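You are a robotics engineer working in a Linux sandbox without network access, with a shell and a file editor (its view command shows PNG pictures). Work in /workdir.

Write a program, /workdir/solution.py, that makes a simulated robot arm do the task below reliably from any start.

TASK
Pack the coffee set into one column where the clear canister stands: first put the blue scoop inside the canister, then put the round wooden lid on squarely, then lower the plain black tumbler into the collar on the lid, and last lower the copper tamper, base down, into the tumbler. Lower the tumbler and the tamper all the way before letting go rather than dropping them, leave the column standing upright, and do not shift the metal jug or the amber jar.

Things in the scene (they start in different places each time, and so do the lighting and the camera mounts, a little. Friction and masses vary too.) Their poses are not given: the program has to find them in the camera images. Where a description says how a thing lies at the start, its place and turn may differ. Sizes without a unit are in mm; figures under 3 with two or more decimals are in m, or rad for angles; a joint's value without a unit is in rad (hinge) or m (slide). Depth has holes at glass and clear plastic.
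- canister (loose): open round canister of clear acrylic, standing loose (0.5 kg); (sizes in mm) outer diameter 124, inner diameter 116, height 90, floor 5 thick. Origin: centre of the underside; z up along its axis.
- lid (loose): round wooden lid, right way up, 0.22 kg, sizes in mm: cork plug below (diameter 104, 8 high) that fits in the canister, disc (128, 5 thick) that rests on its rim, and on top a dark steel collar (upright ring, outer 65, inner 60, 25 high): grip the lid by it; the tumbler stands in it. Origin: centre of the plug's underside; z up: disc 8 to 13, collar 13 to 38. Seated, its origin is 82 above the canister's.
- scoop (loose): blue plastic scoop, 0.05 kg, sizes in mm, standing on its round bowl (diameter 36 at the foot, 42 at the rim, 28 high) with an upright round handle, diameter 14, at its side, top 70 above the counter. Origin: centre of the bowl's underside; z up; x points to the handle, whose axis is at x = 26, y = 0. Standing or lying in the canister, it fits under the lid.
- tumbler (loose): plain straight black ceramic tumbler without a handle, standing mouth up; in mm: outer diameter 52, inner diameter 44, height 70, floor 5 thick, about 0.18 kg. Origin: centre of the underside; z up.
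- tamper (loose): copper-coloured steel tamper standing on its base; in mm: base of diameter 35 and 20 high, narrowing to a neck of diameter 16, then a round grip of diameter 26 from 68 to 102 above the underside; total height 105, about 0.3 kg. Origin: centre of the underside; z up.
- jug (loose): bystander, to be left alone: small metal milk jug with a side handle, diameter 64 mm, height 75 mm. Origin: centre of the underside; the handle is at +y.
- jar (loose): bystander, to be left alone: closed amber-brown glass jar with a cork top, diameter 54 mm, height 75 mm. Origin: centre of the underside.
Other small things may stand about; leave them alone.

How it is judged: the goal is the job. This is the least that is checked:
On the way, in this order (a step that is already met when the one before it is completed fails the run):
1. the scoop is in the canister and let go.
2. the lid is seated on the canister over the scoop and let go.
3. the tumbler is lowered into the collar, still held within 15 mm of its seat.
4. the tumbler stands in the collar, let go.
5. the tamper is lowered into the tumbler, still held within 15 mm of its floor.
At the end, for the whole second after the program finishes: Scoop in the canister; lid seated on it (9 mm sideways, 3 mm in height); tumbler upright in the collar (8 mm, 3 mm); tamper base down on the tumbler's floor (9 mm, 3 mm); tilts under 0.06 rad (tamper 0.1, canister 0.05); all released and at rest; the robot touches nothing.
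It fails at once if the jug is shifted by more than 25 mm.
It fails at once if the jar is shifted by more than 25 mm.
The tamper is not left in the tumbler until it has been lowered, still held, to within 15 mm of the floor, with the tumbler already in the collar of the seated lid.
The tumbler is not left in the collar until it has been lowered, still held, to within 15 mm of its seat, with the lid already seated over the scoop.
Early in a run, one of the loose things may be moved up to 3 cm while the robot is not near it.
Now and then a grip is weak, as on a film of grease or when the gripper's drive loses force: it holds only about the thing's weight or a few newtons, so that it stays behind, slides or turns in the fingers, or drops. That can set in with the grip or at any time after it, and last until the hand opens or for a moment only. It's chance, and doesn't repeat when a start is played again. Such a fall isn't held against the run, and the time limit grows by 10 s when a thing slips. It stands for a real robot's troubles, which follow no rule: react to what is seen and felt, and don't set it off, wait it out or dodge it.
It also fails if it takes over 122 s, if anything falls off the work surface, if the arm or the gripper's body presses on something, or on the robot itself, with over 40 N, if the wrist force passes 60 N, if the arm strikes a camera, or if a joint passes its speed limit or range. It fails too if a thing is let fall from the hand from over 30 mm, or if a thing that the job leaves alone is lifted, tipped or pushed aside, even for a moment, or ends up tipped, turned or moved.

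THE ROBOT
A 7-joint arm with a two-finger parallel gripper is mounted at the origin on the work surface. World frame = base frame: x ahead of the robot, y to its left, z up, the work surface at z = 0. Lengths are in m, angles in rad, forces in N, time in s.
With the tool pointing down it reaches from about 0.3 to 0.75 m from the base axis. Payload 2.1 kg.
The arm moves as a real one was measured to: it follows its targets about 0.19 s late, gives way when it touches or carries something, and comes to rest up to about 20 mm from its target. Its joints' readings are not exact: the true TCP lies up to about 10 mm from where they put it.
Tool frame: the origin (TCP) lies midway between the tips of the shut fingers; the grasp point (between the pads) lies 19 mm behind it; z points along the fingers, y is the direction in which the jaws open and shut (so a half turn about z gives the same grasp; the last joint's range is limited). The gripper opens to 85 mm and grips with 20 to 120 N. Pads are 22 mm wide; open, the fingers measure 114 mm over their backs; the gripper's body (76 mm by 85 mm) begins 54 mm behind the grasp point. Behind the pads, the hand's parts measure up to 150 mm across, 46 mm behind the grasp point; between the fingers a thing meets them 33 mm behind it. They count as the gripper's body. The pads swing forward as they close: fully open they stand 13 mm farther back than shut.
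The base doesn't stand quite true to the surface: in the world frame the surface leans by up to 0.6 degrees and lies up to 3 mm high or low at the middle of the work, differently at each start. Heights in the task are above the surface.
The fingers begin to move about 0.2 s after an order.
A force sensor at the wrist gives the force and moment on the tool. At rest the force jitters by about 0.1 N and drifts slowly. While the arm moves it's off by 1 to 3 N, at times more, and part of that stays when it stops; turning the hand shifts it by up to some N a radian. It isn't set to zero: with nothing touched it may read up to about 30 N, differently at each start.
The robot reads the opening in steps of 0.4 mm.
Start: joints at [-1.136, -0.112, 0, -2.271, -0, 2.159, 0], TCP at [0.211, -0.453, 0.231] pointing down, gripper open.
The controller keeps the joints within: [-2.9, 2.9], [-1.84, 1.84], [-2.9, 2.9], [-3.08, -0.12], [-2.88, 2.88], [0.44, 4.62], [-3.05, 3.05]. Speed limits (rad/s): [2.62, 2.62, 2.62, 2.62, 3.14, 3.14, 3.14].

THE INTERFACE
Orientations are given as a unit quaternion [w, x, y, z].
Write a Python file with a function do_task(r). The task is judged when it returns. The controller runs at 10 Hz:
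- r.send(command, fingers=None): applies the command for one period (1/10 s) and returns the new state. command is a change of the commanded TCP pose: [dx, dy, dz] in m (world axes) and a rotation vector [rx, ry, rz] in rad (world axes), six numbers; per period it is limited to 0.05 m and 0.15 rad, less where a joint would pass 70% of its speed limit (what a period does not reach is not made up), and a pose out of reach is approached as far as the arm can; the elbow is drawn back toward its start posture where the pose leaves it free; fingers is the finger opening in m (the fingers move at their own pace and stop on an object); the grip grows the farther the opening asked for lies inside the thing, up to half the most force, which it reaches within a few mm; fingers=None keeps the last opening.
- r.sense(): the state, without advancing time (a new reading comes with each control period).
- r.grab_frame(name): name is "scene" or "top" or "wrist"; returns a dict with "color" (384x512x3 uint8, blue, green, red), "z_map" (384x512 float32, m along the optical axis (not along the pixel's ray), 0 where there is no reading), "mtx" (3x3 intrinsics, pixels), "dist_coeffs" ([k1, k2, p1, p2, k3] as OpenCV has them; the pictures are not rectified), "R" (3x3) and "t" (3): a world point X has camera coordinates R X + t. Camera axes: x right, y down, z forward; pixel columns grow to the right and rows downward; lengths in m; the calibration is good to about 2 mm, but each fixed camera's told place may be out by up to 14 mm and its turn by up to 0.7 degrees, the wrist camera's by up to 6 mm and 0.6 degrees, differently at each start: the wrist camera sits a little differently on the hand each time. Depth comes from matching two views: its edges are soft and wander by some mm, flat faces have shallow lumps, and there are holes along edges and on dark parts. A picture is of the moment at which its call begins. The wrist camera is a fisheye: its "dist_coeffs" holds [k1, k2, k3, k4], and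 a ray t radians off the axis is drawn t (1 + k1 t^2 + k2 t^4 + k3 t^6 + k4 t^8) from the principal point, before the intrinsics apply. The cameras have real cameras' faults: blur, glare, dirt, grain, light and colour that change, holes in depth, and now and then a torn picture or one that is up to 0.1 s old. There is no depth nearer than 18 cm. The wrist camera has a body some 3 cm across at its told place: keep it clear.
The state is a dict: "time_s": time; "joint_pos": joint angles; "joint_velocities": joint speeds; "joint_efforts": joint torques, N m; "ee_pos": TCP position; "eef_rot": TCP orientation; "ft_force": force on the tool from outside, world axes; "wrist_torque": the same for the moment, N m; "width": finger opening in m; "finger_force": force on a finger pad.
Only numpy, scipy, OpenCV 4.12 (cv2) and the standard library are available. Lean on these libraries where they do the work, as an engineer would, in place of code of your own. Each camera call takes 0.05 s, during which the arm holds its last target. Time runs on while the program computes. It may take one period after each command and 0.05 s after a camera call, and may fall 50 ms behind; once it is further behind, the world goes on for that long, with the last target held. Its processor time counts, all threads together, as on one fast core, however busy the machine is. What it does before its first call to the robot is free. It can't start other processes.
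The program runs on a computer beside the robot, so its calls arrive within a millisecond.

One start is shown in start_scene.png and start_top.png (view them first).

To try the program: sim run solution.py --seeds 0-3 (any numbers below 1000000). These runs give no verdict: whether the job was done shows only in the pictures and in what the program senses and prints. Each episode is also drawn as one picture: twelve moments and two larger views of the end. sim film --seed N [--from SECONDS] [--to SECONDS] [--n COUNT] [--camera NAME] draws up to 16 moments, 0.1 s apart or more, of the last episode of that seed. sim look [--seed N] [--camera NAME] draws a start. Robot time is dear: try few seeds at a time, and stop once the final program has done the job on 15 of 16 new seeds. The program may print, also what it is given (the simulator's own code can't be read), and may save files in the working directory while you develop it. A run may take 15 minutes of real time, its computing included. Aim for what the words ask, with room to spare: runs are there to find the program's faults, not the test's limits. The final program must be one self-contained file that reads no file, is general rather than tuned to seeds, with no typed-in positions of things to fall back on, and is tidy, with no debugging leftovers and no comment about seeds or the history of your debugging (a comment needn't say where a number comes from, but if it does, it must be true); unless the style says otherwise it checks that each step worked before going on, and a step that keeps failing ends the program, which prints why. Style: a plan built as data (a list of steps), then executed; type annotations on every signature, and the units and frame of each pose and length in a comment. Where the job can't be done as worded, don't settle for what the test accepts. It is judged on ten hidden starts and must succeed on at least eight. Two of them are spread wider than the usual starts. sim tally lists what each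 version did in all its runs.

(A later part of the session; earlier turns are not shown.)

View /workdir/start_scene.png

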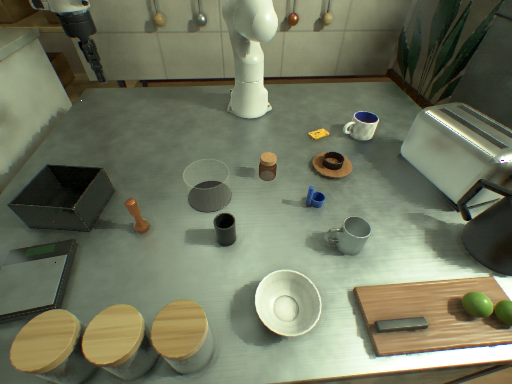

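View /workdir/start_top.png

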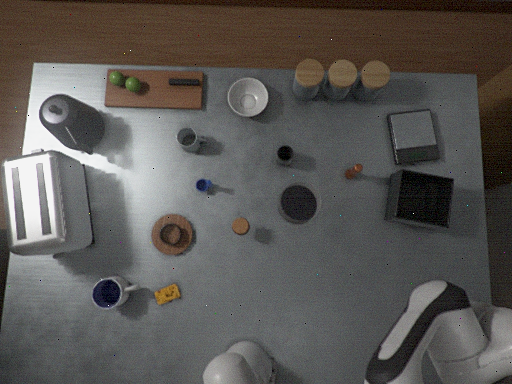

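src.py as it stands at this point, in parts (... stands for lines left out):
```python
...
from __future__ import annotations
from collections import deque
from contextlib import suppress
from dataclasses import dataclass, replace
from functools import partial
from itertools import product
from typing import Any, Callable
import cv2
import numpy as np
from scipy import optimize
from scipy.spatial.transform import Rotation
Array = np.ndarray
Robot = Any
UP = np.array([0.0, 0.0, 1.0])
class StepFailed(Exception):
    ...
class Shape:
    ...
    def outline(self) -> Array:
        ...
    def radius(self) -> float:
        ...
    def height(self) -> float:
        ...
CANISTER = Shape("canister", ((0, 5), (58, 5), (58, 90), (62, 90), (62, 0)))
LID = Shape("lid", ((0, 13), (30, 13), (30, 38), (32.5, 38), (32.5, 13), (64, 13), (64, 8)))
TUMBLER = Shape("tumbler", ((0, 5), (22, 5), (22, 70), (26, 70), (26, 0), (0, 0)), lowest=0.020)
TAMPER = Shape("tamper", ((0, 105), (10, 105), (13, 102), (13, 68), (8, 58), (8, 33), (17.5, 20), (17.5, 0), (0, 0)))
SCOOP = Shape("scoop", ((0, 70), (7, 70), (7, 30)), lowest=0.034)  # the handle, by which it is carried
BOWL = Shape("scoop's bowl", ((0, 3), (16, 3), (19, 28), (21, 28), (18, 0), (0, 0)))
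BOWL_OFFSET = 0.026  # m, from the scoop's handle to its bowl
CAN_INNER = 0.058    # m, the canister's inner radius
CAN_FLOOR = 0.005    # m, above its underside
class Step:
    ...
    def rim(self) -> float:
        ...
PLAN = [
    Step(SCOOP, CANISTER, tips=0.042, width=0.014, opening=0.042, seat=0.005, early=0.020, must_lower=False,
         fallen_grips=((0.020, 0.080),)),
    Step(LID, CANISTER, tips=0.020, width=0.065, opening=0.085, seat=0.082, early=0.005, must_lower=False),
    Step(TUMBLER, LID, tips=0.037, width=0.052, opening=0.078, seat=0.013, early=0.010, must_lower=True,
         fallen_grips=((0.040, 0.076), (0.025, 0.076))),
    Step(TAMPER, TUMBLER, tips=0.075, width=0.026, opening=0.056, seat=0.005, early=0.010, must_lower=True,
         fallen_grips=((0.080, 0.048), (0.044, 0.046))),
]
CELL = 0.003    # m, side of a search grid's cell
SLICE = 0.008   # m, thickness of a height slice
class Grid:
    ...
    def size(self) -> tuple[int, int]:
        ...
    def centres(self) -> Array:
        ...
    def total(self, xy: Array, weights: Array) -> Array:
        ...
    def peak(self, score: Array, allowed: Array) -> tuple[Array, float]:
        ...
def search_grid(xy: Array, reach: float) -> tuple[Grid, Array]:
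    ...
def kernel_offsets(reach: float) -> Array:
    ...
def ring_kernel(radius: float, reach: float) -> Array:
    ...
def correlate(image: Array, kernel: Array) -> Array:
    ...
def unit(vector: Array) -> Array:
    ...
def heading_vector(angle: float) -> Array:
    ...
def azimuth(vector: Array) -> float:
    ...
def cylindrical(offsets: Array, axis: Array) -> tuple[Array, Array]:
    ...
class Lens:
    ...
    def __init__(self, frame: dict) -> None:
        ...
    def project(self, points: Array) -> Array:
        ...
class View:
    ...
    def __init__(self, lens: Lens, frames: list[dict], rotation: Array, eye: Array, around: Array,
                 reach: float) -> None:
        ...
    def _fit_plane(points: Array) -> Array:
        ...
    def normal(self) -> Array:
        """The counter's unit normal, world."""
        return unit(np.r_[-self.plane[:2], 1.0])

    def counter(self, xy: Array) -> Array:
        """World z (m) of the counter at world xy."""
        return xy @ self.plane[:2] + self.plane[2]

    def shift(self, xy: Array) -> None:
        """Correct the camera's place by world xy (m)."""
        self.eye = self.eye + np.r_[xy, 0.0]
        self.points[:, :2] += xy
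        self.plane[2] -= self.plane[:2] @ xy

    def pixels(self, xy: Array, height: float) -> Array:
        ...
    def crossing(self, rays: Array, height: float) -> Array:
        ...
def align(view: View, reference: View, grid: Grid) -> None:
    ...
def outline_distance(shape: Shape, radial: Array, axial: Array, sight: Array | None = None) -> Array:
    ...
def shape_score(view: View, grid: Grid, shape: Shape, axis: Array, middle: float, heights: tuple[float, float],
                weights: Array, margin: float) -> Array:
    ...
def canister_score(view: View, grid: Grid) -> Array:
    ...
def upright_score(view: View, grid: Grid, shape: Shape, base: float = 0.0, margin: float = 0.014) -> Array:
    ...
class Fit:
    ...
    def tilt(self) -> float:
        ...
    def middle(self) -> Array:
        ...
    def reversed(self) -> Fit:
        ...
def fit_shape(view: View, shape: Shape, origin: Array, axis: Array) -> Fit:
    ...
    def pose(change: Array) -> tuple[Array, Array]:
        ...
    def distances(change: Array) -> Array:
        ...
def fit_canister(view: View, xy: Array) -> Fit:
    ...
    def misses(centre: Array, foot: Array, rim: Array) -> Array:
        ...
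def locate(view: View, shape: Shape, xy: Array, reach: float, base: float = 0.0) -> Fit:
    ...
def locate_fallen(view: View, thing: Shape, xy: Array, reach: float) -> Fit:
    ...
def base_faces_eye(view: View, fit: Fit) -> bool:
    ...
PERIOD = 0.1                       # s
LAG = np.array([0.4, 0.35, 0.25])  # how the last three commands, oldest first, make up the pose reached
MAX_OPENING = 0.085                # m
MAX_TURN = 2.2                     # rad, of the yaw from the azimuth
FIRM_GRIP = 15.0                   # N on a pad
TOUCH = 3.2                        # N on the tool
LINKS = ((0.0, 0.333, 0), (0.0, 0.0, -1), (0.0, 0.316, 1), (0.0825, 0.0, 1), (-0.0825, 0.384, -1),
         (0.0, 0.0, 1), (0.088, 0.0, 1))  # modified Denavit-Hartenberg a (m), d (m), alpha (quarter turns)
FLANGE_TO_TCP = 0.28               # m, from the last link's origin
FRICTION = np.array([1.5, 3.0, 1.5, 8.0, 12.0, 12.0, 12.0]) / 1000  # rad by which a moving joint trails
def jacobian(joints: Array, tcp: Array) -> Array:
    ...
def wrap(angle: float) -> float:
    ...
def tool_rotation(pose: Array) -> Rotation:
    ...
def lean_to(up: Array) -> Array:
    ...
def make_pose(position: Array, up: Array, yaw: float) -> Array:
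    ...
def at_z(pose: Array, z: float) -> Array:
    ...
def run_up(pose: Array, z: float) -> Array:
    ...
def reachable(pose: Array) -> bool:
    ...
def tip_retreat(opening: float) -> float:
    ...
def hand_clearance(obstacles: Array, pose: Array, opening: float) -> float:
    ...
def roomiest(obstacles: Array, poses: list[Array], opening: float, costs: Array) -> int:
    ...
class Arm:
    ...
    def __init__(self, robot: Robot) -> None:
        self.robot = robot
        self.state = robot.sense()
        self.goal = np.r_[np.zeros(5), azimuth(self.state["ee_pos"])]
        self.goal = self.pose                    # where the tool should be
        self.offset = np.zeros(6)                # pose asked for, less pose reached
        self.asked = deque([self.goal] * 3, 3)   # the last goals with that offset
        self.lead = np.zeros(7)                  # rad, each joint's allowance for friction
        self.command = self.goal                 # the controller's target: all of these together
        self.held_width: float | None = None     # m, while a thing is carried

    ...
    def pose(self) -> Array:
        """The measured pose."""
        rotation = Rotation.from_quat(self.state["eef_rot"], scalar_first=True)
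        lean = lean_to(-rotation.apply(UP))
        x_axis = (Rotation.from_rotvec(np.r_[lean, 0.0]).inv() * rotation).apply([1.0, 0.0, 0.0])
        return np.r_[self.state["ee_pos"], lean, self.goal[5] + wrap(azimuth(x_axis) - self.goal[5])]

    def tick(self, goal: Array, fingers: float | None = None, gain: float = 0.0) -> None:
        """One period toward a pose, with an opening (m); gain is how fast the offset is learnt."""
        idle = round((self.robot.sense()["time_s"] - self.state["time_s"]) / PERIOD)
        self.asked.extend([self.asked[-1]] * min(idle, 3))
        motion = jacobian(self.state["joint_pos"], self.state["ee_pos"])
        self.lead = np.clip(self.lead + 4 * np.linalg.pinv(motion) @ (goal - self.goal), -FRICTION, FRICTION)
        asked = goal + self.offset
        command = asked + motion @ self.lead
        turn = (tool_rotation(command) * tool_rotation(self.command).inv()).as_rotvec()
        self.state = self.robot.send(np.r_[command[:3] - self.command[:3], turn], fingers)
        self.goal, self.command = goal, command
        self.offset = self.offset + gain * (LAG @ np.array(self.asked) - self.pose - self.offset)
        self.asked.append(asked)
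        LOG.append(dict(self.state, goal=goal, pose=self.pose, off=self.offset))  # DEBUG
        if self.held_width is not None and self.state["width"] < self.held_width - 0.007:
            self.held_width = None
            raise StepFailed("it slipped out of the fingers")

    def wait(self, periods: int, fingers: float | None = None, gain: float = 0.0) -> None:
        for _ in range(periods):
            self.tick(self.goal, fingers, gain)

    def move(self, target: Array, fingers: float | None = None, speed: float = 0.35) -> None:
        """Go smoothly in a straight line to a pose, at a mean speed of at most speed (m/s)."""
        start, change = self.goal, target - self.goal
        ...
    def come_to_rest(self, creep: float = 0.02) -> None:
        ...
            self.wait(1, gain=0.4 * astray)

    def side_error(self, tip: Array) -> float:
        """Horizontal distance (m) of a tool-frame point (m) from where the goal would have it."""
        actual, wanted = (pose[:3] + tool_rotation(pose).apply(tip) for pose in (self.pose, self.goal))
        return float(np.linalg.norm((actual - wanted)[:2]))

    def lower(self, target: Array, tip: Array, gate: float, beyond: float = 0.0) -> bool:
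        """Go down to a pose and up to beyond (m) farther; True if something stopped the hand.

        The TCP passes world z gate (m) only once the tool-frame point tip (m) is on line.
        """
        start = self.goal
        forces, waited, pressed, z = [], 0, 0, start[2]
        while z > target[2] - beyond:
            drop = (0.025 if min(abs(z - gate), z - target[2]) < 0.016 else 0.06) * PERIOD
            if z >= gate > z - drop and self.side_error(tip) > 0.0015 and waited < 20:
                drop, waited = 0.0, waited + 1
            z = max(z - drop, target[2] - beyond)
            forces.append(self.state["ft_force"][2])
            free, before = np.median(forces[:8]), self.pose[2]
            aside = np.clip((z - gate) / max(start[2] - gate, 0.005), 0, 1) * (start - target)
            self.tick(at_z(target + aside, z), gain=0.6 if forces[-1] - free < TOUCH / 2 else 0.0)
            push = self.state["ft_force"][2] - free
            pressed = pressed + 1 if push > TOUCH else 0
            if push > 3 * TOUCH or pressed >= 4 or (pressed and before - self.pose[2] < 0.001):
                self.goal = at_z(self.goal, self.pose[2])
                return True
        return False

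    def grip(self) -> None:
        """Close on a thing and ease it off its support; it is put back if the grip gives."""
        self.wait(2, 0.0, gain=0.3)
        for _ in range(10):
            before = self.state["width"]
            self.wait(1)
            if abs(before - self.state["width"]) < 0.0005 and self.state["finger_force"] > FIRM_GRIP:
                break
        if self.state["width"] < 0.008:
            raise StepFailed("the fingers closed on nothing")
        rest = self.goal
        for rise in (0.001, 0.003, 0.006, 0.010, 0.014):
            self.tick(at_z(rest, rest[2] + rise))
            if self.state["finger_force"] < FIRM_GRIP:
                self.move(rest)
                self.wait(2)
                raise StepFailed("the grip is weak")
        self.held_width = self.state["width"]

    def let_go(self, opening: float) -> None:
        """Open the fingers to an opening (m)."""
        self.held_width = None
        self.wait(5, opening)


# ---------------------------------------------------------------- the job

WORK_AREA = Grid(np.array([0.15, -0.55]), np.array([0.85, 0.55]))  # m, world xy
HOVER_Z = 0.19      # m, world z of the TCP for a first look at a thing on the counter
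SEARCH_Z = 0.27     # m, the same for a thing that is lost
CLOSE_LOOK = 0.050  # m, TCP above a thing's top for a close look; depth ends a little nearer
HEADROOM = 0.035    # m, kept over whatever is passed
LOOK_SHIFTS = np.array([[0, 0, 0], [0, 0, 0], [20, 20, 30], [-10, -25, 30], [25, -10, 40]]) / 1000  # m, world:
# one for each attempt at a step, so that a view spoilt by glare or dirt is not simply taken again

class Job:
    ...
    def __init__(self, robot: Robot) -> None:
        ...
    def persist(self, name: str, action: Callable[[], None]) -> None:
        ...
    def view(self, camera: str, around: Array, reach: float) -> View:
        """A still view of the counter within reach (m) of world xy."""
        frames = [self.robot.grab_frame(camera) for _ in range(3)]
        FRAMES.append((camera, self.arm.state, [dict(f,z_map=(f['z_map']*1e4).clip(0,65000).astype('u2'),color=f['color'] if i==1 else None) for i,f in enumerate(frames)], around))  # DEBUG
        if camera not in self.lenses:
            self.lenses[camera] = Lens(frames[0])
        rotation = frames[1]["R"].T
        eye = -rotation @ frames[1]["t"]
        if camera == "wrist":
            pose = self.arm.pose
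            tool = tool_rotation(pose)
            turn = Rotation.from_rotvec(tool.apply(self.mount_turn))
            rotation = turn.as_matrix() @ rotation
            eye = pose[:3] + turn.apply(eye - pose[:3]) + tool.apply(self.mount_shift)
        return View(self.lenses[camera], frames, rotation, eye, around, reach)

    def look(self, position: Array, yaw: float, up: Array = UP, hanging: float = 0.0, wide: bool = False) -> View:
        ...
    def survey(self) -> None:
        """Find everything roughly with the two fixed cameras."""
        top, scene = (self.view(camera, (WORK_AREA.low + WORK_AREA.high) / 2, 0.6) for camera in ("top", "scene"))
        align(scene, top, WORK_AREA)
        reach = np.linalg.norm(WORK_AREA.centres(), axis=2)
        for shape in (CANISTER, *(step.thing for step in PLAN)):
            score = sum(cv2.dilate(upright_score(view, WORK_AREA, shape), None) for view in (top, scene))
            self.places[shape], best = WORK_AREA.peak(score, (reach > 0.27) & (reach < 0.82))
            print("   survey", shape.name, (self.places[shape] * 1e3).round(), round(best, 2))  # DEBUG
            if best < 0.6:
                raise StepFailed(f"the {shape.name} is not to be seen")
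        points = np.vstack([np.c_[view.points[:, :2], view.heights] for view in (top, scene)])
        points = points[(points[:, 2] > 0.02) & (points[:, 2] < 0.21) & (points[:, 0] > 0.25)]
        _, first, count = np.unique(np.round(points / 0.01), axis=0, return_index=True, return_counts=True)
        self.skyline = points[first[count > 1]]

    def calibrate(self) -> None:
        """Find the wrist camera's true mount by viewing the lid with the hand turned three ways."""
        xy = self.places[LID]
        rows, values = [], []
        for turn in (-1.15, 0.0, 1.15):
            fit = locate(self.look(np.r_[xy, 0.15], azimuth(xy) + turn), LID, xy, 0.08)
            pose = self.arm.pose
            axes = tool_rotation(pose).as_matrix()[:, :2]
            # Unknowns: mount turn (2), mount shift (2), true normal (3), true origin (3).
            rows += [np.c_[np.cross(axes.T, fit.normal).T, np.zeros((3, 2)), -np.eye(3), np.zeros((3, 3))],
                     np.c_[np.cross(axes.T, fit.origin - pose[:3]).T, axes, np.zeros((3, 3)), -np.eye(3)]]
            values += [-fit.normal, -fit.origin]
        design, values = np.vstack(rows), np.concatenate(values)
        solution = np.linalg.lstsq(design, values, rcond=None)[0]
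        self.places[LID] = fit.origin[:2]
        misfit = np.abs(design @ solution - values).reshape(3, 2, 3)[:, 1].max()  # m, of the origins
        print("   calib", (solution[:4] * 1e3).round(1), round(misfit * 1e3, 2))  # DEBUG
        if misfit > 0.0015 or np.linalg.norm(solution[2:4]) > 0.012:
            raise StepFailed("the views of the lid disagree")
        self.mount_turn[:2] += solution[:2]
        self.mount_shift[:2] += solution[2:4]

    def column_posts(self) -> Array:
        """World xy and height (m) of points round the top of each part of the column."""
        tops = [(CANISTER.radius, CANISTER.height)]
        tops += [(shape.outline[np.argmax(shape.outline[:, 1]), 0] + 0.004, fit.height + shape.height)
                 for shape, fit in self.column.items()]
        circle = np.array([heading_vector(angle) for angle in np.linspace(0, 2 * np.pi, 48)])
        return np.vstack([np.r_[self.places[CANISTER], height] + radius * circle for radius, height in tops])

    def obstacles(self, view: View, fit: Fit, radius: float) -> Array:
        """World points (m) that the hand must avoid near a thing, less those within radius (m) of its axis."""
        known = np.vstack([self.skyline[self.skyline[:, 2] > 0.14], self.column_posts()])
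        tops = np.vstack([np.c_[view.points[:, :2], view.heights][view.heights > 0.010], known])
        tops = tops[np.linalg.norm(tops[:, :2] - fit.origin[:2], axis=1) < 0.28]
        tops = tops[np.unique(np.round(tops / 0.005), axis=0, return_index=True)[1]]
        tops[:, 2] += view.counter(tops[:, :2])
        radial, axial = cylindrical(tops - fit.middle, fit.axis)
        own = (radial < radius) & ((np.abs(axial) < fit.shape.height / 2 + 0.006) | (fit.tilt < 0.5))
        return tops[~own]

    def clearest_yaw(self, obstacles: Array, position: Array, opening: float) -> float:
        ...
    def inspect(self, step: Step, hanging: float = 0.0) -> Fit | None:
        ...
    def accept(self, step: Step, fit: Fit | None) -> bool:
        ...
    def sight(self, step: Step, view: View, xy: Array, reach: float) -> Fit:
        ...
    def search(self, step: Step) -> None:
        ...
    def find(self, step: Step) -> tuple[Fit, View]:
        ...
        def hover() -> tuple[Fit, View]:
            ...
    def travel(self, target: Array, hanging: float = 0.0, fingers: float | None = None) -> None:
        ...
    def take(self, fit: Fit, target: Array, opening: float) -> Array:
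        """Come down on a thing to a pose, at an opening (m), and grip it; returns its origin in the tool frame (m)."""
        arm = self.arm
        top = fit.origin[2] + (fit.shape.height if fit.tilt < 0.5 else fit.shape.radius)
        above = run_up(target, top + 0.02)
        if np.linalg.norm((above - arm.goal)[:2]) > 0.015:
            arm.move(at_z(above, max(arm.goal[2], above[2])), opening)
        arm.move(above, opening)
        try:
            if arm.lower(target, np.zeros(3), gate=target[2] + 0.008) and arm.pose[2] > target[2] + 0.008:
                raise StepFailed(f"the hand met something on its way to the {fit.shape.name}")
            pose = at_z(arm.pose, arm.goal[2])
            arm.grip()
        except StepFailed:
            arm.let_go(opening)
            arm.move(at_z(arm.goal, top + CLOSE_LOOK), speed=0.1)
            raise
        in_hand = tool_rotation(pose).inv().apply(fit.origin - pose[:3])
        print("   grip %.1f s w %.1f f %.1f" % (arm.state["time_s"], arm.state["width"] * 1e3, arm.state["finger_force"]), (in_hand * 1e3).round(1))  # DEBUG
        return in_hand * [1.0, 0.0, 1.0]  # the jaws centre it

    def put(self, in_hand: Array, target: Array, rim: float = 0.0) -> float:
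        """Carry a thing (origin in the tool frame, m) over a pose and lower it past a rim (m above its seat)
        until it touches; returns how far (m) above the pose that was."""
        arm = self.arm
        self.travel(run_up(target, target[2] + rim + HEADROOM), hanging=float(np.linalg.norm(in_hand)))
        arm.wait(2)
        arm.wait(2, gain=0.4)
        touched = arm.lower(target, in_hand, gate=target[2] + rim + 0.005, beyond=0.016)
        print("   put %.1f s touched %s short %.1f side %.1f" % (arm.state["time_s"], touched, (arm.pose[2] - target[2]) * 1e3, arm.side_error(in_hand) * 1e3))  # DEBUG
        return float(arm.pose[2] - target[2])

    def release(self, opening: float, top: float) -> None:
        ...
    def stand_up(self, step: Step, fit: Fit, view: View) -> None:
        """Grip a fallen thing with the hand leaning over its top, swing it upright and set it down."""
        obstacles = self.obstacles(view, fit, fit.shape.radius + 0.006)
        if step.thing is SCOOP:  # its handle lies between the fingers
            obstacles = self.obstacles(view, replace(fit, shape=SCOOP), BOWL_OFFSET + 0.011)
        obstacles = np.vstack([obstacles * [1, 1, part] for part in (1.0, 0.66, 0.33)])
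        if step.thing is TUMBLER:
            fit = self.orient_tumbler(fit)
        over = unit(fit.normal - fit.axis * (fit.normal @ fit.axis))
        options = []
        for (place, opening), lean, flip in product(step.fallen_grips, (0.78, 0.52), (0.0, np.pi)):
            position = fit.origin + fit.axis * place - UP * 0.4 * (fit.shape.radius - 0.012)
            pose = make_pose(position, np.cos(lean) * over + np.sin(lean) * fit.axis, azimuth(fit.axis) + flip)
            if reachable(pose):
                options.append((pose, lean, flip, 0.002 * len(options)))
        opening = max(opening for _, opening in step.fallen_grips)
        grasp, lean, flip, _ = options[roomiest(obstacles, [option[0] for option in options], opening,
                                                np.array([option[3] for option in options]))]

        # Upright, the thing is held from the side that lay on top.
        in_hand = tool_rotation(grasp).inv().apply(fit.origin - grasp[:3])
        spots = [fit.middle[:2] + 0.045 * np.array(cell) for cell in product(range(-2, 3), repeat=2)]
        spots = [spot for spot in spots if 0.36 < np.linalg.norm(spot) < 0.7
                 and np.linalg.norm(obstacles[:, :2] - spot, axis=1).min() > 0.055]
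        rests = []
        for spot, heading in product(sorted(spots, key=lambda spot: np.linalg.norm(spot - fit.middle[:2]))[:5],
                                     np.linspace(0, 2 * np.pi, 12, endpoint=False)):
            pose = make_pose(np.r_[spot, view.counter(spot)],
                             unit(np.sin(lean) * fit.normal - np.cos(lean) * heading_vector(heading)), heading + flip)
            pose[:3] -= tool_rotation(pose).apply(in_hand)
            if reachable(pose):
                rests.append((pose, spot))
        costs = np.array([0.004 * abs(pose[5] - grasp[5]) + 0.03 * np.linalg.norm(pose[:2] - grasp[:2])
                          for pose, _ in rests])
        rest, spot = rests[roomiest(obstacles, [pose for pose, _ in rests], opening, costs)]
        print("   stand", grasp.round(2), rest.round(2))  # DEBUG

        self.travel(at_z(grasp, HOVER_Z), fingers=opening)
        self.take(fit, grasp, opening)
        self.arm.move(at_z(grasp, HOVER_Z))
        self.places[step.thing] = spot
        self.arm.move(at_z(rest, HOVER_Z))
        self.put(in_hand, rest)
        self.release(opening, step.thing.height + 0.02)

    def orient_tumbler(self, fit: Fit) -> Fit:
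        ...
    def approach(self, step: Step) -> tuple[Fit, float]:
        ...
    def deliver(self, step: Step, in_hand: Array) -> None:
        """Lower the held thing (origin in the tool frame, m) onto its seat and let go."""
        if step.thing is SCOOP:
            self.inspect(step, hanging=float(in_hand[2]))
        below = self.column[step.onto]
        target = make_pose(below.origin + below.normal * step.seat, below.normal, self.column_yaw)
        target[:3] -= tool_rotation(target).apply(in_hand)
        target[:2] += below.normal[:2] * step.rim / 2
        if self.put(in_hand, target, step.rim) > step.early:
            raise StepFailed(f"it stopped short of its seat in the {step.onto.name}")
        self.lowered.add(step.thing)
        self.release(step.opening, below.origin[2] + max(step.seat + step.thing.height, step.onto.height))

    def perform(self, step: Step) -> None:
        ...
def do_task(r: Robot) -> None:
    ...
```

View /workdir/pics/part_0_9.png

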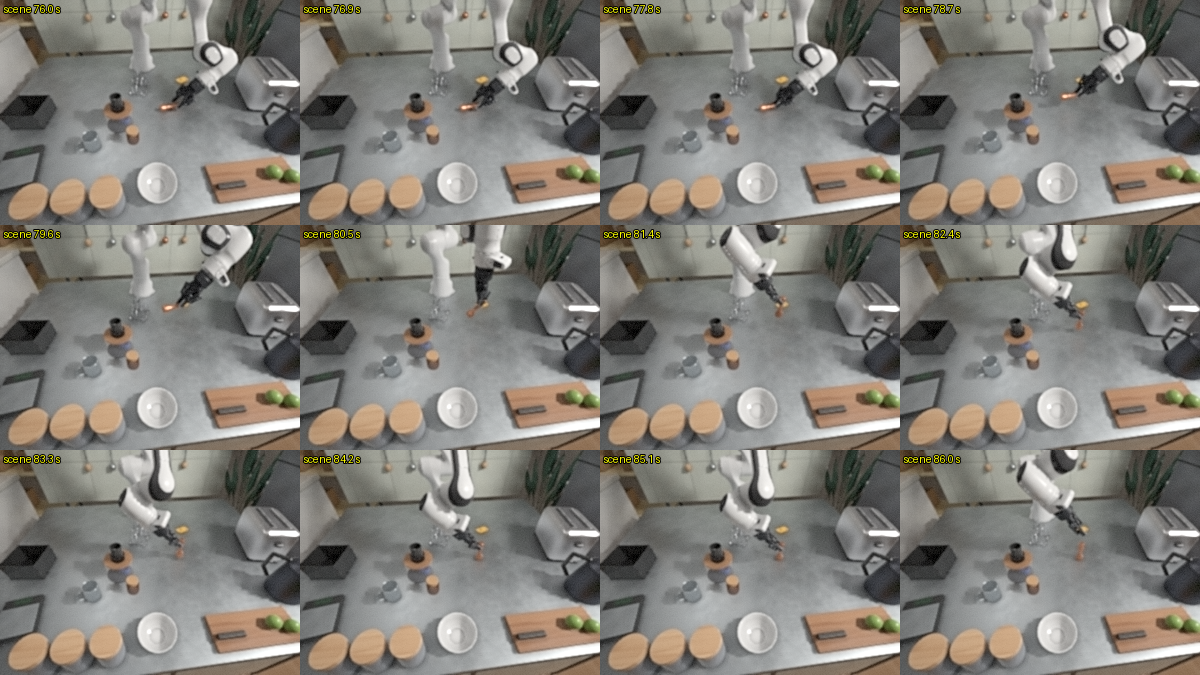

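```bash
cd /workdir; python3 - <<'E'
s=open('src.py').read()
def rep(a,b):
    global s
    assert s.count(a)==1,(s.count(a),a)
    s=s.replace(a,b)
i=s.index("    def lower(self");j=s.index("    def let_go(")
s=s[:i]+'''    def lower(self, target: Array, tip: Array, gate: float, beyond: float = 0.0) -> bool:
        """Go down to a pose and up to beyond (m) farther; True if something stopped the hand.

        Just above world z gate (m) the TCP only creeps while the tool-frame point tip (m) is off line.
        """
        start = self.goal
        forces, pressed, on_line, z = [], 0, 0, start[2]
        while z > target[2] - beyond:
            on_line = on_line + 1 if self.side_error(tip) < 0.0016 else 0
            if 0 < z - gate < 0.010 and on_line < 2:
                speed = 0.005
            else:
                speed = 0.025 if -0.005 < z - gate < 0.020 or z - target[2] < 0.016 else 0.06
            z = max(z - speed * PERIOD, target[2] - beyond)
            aside = np.clip((z - gate - 0.010) / max(start[2] - gate - 0.010, 0.005), 0, 1) * (start - target)
            forces.append(self.state["ft_force"][2])
            free, before = np.median(forces[:8]), self.pose[2]
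            gain = np.array([0.6, 0.6, 0.3, 0.6, 0.6, 0.6]) * (forces[-1] - free < TOUCH / 2)
            self.tick(at_z(target + aside, z), gain=gain)
            push = self.state["ft_force"][2] - free
            pressed = pressed + 1 if push > TOUCH else 0
            if push > 3 * TOUCH or pressed >= 4 or (pressed and speed > 0.02 and before - self.pose[2] < 0.001):
                self.goal = at_z(self.goal, self.pose[2])
                return True
        return False

    def grip(self) -> Array:
        """Close on a thing and ease it off its support; returns the pose at which the fingers met it.

        If the grip gives, the thing is put back.
        """
        self.wait(2, 0.0, gain=0.3)
        closing = self.pose
        for _ in range(10):
            before = self.state["width"]
            self.wait(1)
            if self.state["finger_force"] == 0:
                closing = self.pose
            if abs(before - self.state["width"]) < 0.0005 and self.state["finger_force"] > FIRM_GRIP:
                break
        if self.state["width"] < 0.008:
            raise StepFailed("the fingers closed on nothing")
        rest = self.goal
        for rise in (0.002, 0.005, 0.009, 0.013, 0.017):
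            if self.state["finger_force"] < FIRM_GRIP:
                self.move(rest)
                self.wait(1)
                raise StepFailed("the grip is weak")
            self.tick(at_z(rest, rest[2] + rise))
        self.held_width = self.state["width"]
        return closing

'''+s[j:]
rep('self.state["finger_force"] == 0','self.state["finger_force"] < 1.0')
rep("fingers: float | None = None, gain: float = 0.0) -> None:\n        \"\"\"One","fingers: float | None = None, gain: float | Array = 0.0) -> None:\n        \"\"\"One")
rep('''            pose = at_z(arm.pose, arm.goal[2])
            arm.grip()
''','''            pose = arm.grip()
''')
rep("gate=target[2] + 0.008)","gate=target[2] + 0.002)")
rep('''    def put(self, in_hand: Array, target: Array, rim: float = 0.0) -> float:
        """Carry a thing (origin in the tool frame, m) over a pose and lower it past a rim (m above its seat)
        until it touches; returns how far (m) above the pose that was."""''','''    def put(self, in_hand: Array, target: Array, rim: float = 0.0, beyond: float = 0.018) -> float:
        """Carry a thing (origin in the tool frame, m) over a pose and lower it until it touches, past a rim
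        (m above its seat) and at most beyond (m) the pose; returns how far (m) above the pose it stopped."""''')
rep("gate=target[2] + rim + 0.005, beyond=0.016)","gate=target[2] + rim, beyond=beyond)")
rep("self.put(in_hand, rest)","self.put(in_hand, rest, beyond=0.030)")
rep('''        if self.put(in_hand, target, step.rim) > step.early:
''','''        if all(self.put(in_hand, target, step.rim) > step.early for _ in range(2)):
''')
rep('''        tops = np.vstack([np.c_[view.points[:, :2], view.heights][view.heights > 0.010], known])
        tops = tops[np.linalg.norm(tops[:, :2] - fit.origin[:2], axis=1) < 0.28]
        tops = tops[np.unique(np.round(tops / 0.005), axis=0, return_index=True)[1]]
''','''        tops = np.vstack([view.raised(0.010, 0.005), known])
        tops = tops[np.linalg.norm(tops[:, :2] - fit.origin[:2], axis=1) < 0.28]
''')
rep('''        points = np.vstack([np.c_[view.points[:, :2], view.heights] for view in (top, scene)])
        points = points[(points[:, 2] > 0.02) & (points[:, 2] < 0.21) & (points[:, 0] > 0.25)]
        _, first, count = np.unique(np.round(points / 0.01), axis=0, return_index=True, return_counts=True)
        self.skyline = points[first[count > 1]]
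''','''        points = np.vstack([view.raised(0.02, 0.01) for view in (top, scene)])
        self.skyline = points[(points[:, 2] < 0.21) & (points[:, 0] > 0.25)]  # without the robot itself
''')
rep('''    def shift(self''','''    def raised(self, lowest: float, spacing: float) -> Array:
        """World xy and height (m) of the points above a height (m), thinned to a spacing (m), strays left out."""
        points = np.c_[self.points[:, :2], self.heights][self.heights > lowest]
        _, first, count = np.unique(np.round(points / spacing), axis=0, return_index=True, return_counts=True)
        return points[first[count > 1]]

    def shift(self''')
# shear
rep('''        self.state = robot.sense()
''','''        self.state = robot.sense()
        self.drift = np.zeros(2)                 # m per m of rise, radial and tangential, that the readings miss
''')
rep('''        return np.r_[self.state["ee_pos"], lean, self.goal[5] + wrap(azimuth(x_axis) - self.goal[5])]''','''        position = self.state["ee_pos"] + drift_matrix(self.state["ee_pos"]) @ self.drift
        return np.r_[position, lean, self.goal[5] + wrap(azimuth(x_axis) - self.goal[5])]''')
rep('''def wrap(''','''def drift_matrix(position: Array) -> Array:
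    """World error (m) of a TCP reading (m, world) per unit of radial and of tangential drift with height."""
    outward = heading_vector(azimuth(position))
    return np.c_[outward, np.cross(UP, outward)] * (position[2] - 0.15)


def wrap(''')
rep('''turn.apply(eye - pose[:3]) + tool''','''turn.apply(eye - self.arm.state["ee_pos"]) + tool''')
i=s.index("    def calibrate(");j=s.index("    def column_posts(")
s=s[:i]+'''    def calibrate(self) -> None:
        """View the lid from two heights and with the hand turned three ways, to find the wrist camera's
        true mount and how the hand drifts from its readings as it goes up or down."""
        xy = self.places[LID]
        rows, values = [], []
        for z, turn in ((0.24, -1.15), (0.14, -1.15), (0.14, 0.0), (0.14, 1.15)):
            fit = locate(self.look(np.r_[xy, z], azimuth(xy) + turn), LID, self.places[LID], 0.08)
            self.places[LID] = fit.origin[:2]
            tcp = self.arm.pose[:3]
            axes = tool_rotation(self.arm.pose).as_matrix()[:, :2]
            # Unknowns: mount turn (2), mount shift (2), drift (2), true normal (3), true origin (3).
            rows += [np.c_[np.cross(axes.T, fit.normal).T, np.zeros((3, 4)), -np.eye(3), np.zeros((3, 3))],
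                     np.c_[np.cross(axes.T, fit.origin - tcp).T, axes, drift_matrix(tcp), np.zeros((3, 3)), -np.eye(3)]]
            values += [-fit.normal, -fit.origin]
        design, values = np.vstack(rows), np.concatenate(values)
        solution = np.linalg.lstsq(design, values, rcond=None)[0]
        misfit = np.abs(design @ solution - values).reshape(-1, 2, 3)[:, 1, :2].max()  # m, of the origins
        print("   calib", (solution[:6] * 1e3).round(1), round(misfit * 1e3, 2))  # DEBUG
        if misfit > 0.0015 or np.linalg.norm(solution[2:4]) > 0.012 or np.linalg.norm(solution[4:6]) > 0.06:
            raise StepFailed("the views of the lid disagree")
        self.mount_turn[:2], self.mount_shift[:2], self.arm.drift = solution[:6].reshape(3, 2)

'''+s[j:]
open('src.py','w').write(s)
E
cat src.py dev_tail.py > dev.py; rm -f data/run_*; sim run dev.py --seeds 10-13 | grep -v "survey\|room"
```

```text
seed 10: ran (74.51 s, 1.01 s of it while the program computed)
  peaks (forces smoothed over 0.04 s; joint_speed as a share of its limit): {'wrist_N': 14.04, 'joint_speed': 0.45}
  printed:
       see lid 0.91 [ 446.6 -310.6    3. ] h -0.2 tilt 0.002 sup 0.95 [0.0056 0.0164]
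       see lid 0.82 [ 447.6 -307.7    2.8] h -0.2 tilt 0.000 sup 0.99 [0.0042 0.0149]
       see lid 0.80 [ 452.3 -311.3    2.8] h -0.2 tilt 0.001 sup 0.98 [0.001  0.0207]
       see lid 0.81 [ 457.3 -308.2    2.7] h -0.2 tilt 0.000 sup 0.98 [-0.0055  0.0201]
       calib [  6.   -1.2  -2.6  -3.8 -13.2  23.9] 0.12
       see scoop 0.90 [546.2 102.6   3.8] h -0.3 tilt 0.010 sup 0.98 [-0.0125  0.0047]
       see scoop 0.57 [547.  103.5   3.7] h -0.2 tilt 0.009 sup 1.00 [-0.0125  0.0021]
       grip 20.0 s w 13.2 f 19.3 [ 0.7 -0.1 41.6]
       see canister 0.44 [485.9 257.9   4.9] h 0.0 tilt 0.000 sup 0.76 [-0.0159 -0.0017]
       scoop area 0.0
       put 28.2 s touched True short -2.7 side 1.2
       see canister 0.45 [486.2 258.3   4.9] h 0.0 tilt 0.000 sup 0.78 [-0.015  -0.0022]
       scoop area 940.0601533018846
       see lid 0.88 [ 452.4 -306.     2.9] h -0.2 tilt 0.002 sup 0.97 [-0.001   0.0155]
       see lid 0.73 [ 452.3 -306.6    2.8] h -0.2 tilt 0.000 sup 0.99 [-0.0022  0.0142]
       grip 39.7 s w 63.4 f 66.2 [-2.  -0.2 14.9]
       put 44.7 s touched True short 0.6 side 0.8
       see lid 0.79 [484.2 258.   86.6] h 81.7 tilt 0.000 sup 0.99 [-0.0142 -0.0016]
       placed off [-0.8 -0.2 -0.3]
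       see tumbler 0.72 [665.9 236.3   4.3] h -0.7 tilt 0.009 sup 0.96 [-0.0154  0.0043]
       see tumbler 0.72 [666.1 235.9   4.2] h -0.4 tilt 0.005 sup 0.98 [-0.0155  0.004 ]
       grip 53.9 s w 51.2 f 62.5 [ 0.3  0.  33.3]
       put 58.2 s touched True short -0.1 side 1.3
       see tumbler 0.72 [484.8 257.7  99.5] h 94.5 tilt 0.004 sup 0.98 [-0.0142 -0.001 ]
       placed off [ 0.7 -0.2 -0.1]
       see tamper 0.65 [615.2 183.5   3.9] h -0.3 tilt 0.004 sup 0.97 [-0.0139  0.0052]
       see tamper 0.71 [615.5 183.4   4. ] h -0.4 tilt 0.005 sup 0.98 [-0.0142  0.0044]
       grip 65.5 s w 24.3 f 59.5 [ 0.7  0.  73.8]
       put 71.3 s touched True short 0.2 side 0.4
       see tamper 0.65 [485.2 258.7 104.8] h 99.7 tilt 0.006 sup 0.99 [-0.0147 -0.0004]
       placed off [0.5 0.9 0.2]
    The column is packed, after 73.2 s
    log 373295
seed 11: ran (78.88 s, 0.98 s of it while the program computed)
  peaks (forces smoothed over 0.04 s; joint_speed as a share of its limit): {'wrist_N': 12.31, 'joint_speed': 0.44}
  printed:
       see lid 0.91 [ 531.6 -278.7    1.4] h -0.1 tilt 0.002 sup 0.95 [-0.0212  0.0261]
       see lid 0.83 [ 530.6 -275.6    1.1] h -0.2 tilt 0.001 sup 0.98 [-0.0219  0.0247]
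       see lid 0.78 [ 533.1 -270.7    1. ] h -0.2 tilt 0.000 sup 0.98 [-0.0199  0.0163]
       see lid 0.81 [ 529.6 -266.6    0.8] h -0.2 tilt 0.001 sup 0.98 [-0.0114  0.0148]
       calib [ -7.7  -2.7  -3.8   1.8 -13.9  23.4] 0.09
       see scoop 0.90 [526.4  11.    0.1] h -0.2 tilt 0.009 sup 0.95 [-0.0214  0.0137]
       see scoop 0.89 [527.3  10.1  -0.4] h -0.1 tilt 0.014 sup 0.97 [-0.0213  0.013 ]
       grip 20.0 s w 12.2 f 58.4 [ 0.2 -0.3 41.9]
       see canister 0.38 [396.4 275.3  -1.7] h 0.0 tilt 0.000 sup 0.77 [-0.0253  0.0014]
       scoop area 12.65039099741226
       put 28.2 s touched True short -0.5 side 1.6
       see canister 0.44 [395.8 275.5  -1.9] h 0.0 tilt 0.000 sup 0.79 [-0.0244  0.0013]
       scoop area 840.0574780083457
       see lid 0.88 [ 528.2 -271.4    1.1] h -0.2 tilt 0.000 sup 0.97 [-0.0134  0.0226]
       see lid 0.74 [ 528.1 -271.8    1. ] h -0.2 tilt 0.001 sup 0.99 [-0.0146  0.021 ]
       grip 39.9 s w 63.4 f 66.6 [-2.1 -0.1 15.1]
       put 45.0 s touched True short 0.6 side 0.8
       see lid 0.78 [394.6 276.8  80. ] h 81.9 tilt 0.001 sup 0.99 [-0.0238  0.0016]
       placed off [ 0.8  1.2 -0. ]
       see tumbler 0.75 [588.3 353.    0.2] h -0.2 tilt 0.005 sup 0.97 [-0.0266  0.0054]
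       see tumbler 0.78 [588.3 352.6  -0.1] h -0.1 tilt 0.004 sup 0.98 [-0.0265  0.0053]
       grip 54.5 s w 50.1 f 62.4 [-0.2 -0.4 33.8]
       put 59.2 s touched True short 0.2 side 1.7
       see tumbler 0.70 [395.6 276.6  93.2] h 95.0 tilt 0.003 sup 0.98 [-0.0242  0.0022]
       placed off [ 1.3 -0.2  0.2]
       see tamper 0.74 [ 464.6 -100.5   -0.4] h -0.2 tilt 0.011 sup 0.96 [-0.0186  0.0165]
       see tamper 0.76 [ 464.6 -100.9   -0.5] h -0.3 tilt 0.008 sup 0.99 [-0.019   0.0155]
       grip 70.1 s w 24.3 f 58.9 [ 0.7  0.  73.7]
       put 75.7 s touched True short 0.3 side 1.5
       see tamper 0.63 [395.8 276.7  98.3] h 100.0 tilt 0.003 sup 0.98 [-0.0245  0.0032]
       placed off [0.3 0.  0.1]
    The column is packed, after 77.5 s
    log 5357
seed 12: ran (77.79 s, 1.09 s of it while the program computed)
  peaks (forces smoothed over 0.04 s; joint_speed as a share of its limit): {'wrist_N': 14.37, 'joint_speed': 0.41}
  printed:
       see lid 0.91 [474.8 240.3   6.7] h -0.1 tilt 0.002 sup 0.94 [-0.0255  0.0145]
       see lid 0.71 [472.6 242.9   6.9] h -0.2 tilt 0.000 sup 0.99 [-0.025   0.0118]
       see lid 0.72 [473.6 240.3   7.2] h -0.2 tilt 0.001 sup 0.98 [-0.0312  0.0099]
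       see lid 0.80 [476.4 240.2   7.3] h -0.1 tilt 0.001 sup 0.98 [-0.0321  0.0035]
       calib [  5.7  -2.9   2.7  -0.4 -10.7  26. ] 0.06
       see scoop 0.85 [616.2 373.6   8.7] h 0.4 tilt 0.012 sup 0.94 [-0.0295  0.0091]
       see scoop 0.81 [615.5 372.7   8.7] h 0.1 tilt 0.015 sup 0.97 [-0.029   0.0083]
       grip 19.0 s w 11.8 f 58.4 [-0.8 -0.6 41.5]
       see canister 0.49 [ 559.9 -344.5   11.1] h 0.0 tilt 0.000 sup 0.85 [-0.0134  0.027 ]
       scoop area 3.356817031514901
       put 28.0 s touched True short 0.2 side 0.9
       see canister 0.42 [ 560.8 -344.5   11.3] h 0.0 tilt 0.000 sup 0.78 [-0.0156  0.0268]
       scoop area 873.7105891173672
       see lid 0.88 [475.3 241.9   6.4] h -0.1 tilt 0.002 sup 0.97 [-0.0268  0.0082]
       see lid 0.74 [475.2 241.9   6.8] h -0.1 tilt 0.001 sup 0.98 [-0.026   0.0052]
       grip 39.8 s w 62.6 f 66.4 [-0.8 -0.  14.6]
       put 46.1 s touched True short 0.9 side 2.1
       see lid 0.80 [ 557.8 -340.5   93.2] h 82.3 tilt 0.001 sup 0.99 [-0.0143  0.0256]
       placed off [-1.9  1.9 -0. ]
       see tumbler 0.71 [ 681.4 -118.9   10.6] h -0.3 tilt 0.006 sup 0.96 [-0.022   0.0219]
       see tumbler 0.69 [ 681.2 -118.4   10.8] h -0.2 tilt 0.002 sup 0.98 [-0.0221  0.0218]
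       grip 54.0 s w 51.2 f 62.6 [ 0.6  0.2 32.7]
       put 58.8 s touched True short 0.2 side 0.6
       see tumbler 0.62 [ 557.  -339.6  106. ] h 95.3 tilt 0.001 sup 0.96 [-0.014   0.0261]
       placed off [-0.6  0.6 -0.2]
       see tamper 0.63 [478.3  47.4   7.7] h 0.2 tilt 0.010 sup 0.96 [-0.0242  0.0146]
       see tamper 0.68 [477.8  48.1   7.7] h 0.3 tilt 0.008 sup 0.96 [-0.0238  0.0133]
       grip 68.2 s w 24.0 f 59.1 [ 0.5  0.1 73.7]
       put 74.5 s touched True short 0.8 side 0.5
       see tamper 0.64 [ 556.9 -340.   111.5] h 100.9 tilt 0.012 sup 0.98 [-0.0137  0.0265]
       placed off [-0.1 -0.6  0.4]
    The column is packed, after 76.4 s
    log 162792
seed 13: ran (79.38 s, 0.88 s of it while the program computed)
  peaks (forces smoothed over 0.04 s; joint_speed as a share of its limit): {'wrist_N': 15.19, 'joint_speed': 0.41}
  printed:
       see lid 0.90 [387.  348.8   9.2] h -0.2 tilt 0.001 sup 0.95 [-0.0125 -0.0097]
       see lid 0.84 [384.5 349.7   8.8] h -0.2 tilt 0.002 sup 0.99 [-0.0113 -0.0124]
       see lid 0.84 [380.8 347.1   8.9] h -0.2 tilt 0.001 sup 0.98 [-0.0077 -0.0064]
       see lid 0.83 [381.7 342.8   8.9] h -0.2 tilt 0.001 sup 0.99 [-0.0117 -0.0003]
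       calib [-4.2  4.2  1.2  3.2 -9.3 26.4] 0.03
       see scoop 0.86 [632.7 152.2   8.3] h -0.1 tilt 0.011 sup 0.96 [-0.0141  0.0071]
       see scoop 0.93 [633.  153.2   7.7] h -0.3 tilt 0.026 sup 0.96 [-0.0137  0.0067]
       grip 22.6 s w 11.8 f 58.4 [ 0.1  0.1 41.7]
       see canister 0.43 [ 453.3 -215.     7.4] h 0.0 tilt 0.000 sup 0.74 [-0.0059  0.0152]
       scoop area 9.071353112885786
       put 31.5 s touched True short -0.5 side 1.2
       see canister 0.44 [ 453.9 -215.     7.3] h 0.0 tilt 0.000 sup 0.78 [-0.006   0.0144]
       scoop area 835.8474161595213
       see lid 0.88 [384.7 345.3   9.1] h -0.2 tilt 0.000 sup 0.97 [-0.0142 -0.0048]
       see lid 0.75 [384.8 345.1   8.8] h -0.2 tilt 0.001 sup 0.99 [-0.0129 -0.007 ]
       grip 43.7 s w 61.9 f 68.9 [-0.9  0.1 14.1]
       put 49.0 s touched True short 0.3 side 0.7
       see lid 0.80 [ 453.5 -213.2   89. ] h 81.7 tilt 0.001 sup 0.99 [-0.0047  0.0143]
       placed off [-0.   0.7 -0.3]
       see tumbler 0.66 [ 593.5 -103.7    6.9] h -0.7 tilt 0.009 sup 0.97 [-0.009  0.013]
       see tumbler 0.72 [ 593.1 -104.7    6.7] h -0.5 tilt 0.007 sup 0.98 [-0.009   0.0125]
       grip 58.1 s w 50.5 f 62.4 [ 0.6 -0.3 32.7]
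       put 62.4 s touched True short 0.2 side 1.8
       see tumbler 0.65 [ 454.  -214.2  101.9] h 94.4 tilt 0.006 sup 0.98 [-0.0044  0.0149]
       placed off [ 0.6 -1.2 -0.1]
       see tamper 0.74 [ 525.7 -110.6    7.7] h -0.3 tilt 0.004 sup 0.96 [-0.0087  0.0116]
       see tamper 0.70 [ 525.  -111.4    6.9] h -0.4 tilt 0.002 sup 0.96 [-0.0082  0.0125]
       grip 70.0 s w 24.0 f 59.6 [ 0.6  0.1 73.8]
       put 76.2 s touched True short 0.5 side 1.3
       see tamper 0.65 [ 454.9 -213.5  107.3] h 99.7 tilt 0.004 sup 0.97 [-0.0039  0.0156]
       placed off [1.  0.6 0.4]
    The column is packed, after 78.0 s
    log 6683
seed 10 drawn, picture: /workdir/pics/film_40_10.png
seed 11 drawn, picture: /workdir/pics/film_40_11.png
seed 12 drawn, picture: /workdir/pics/film_40_12.png
seed 13 drawn, picture: /workdir/pics/film_40_13.png
4 run
```

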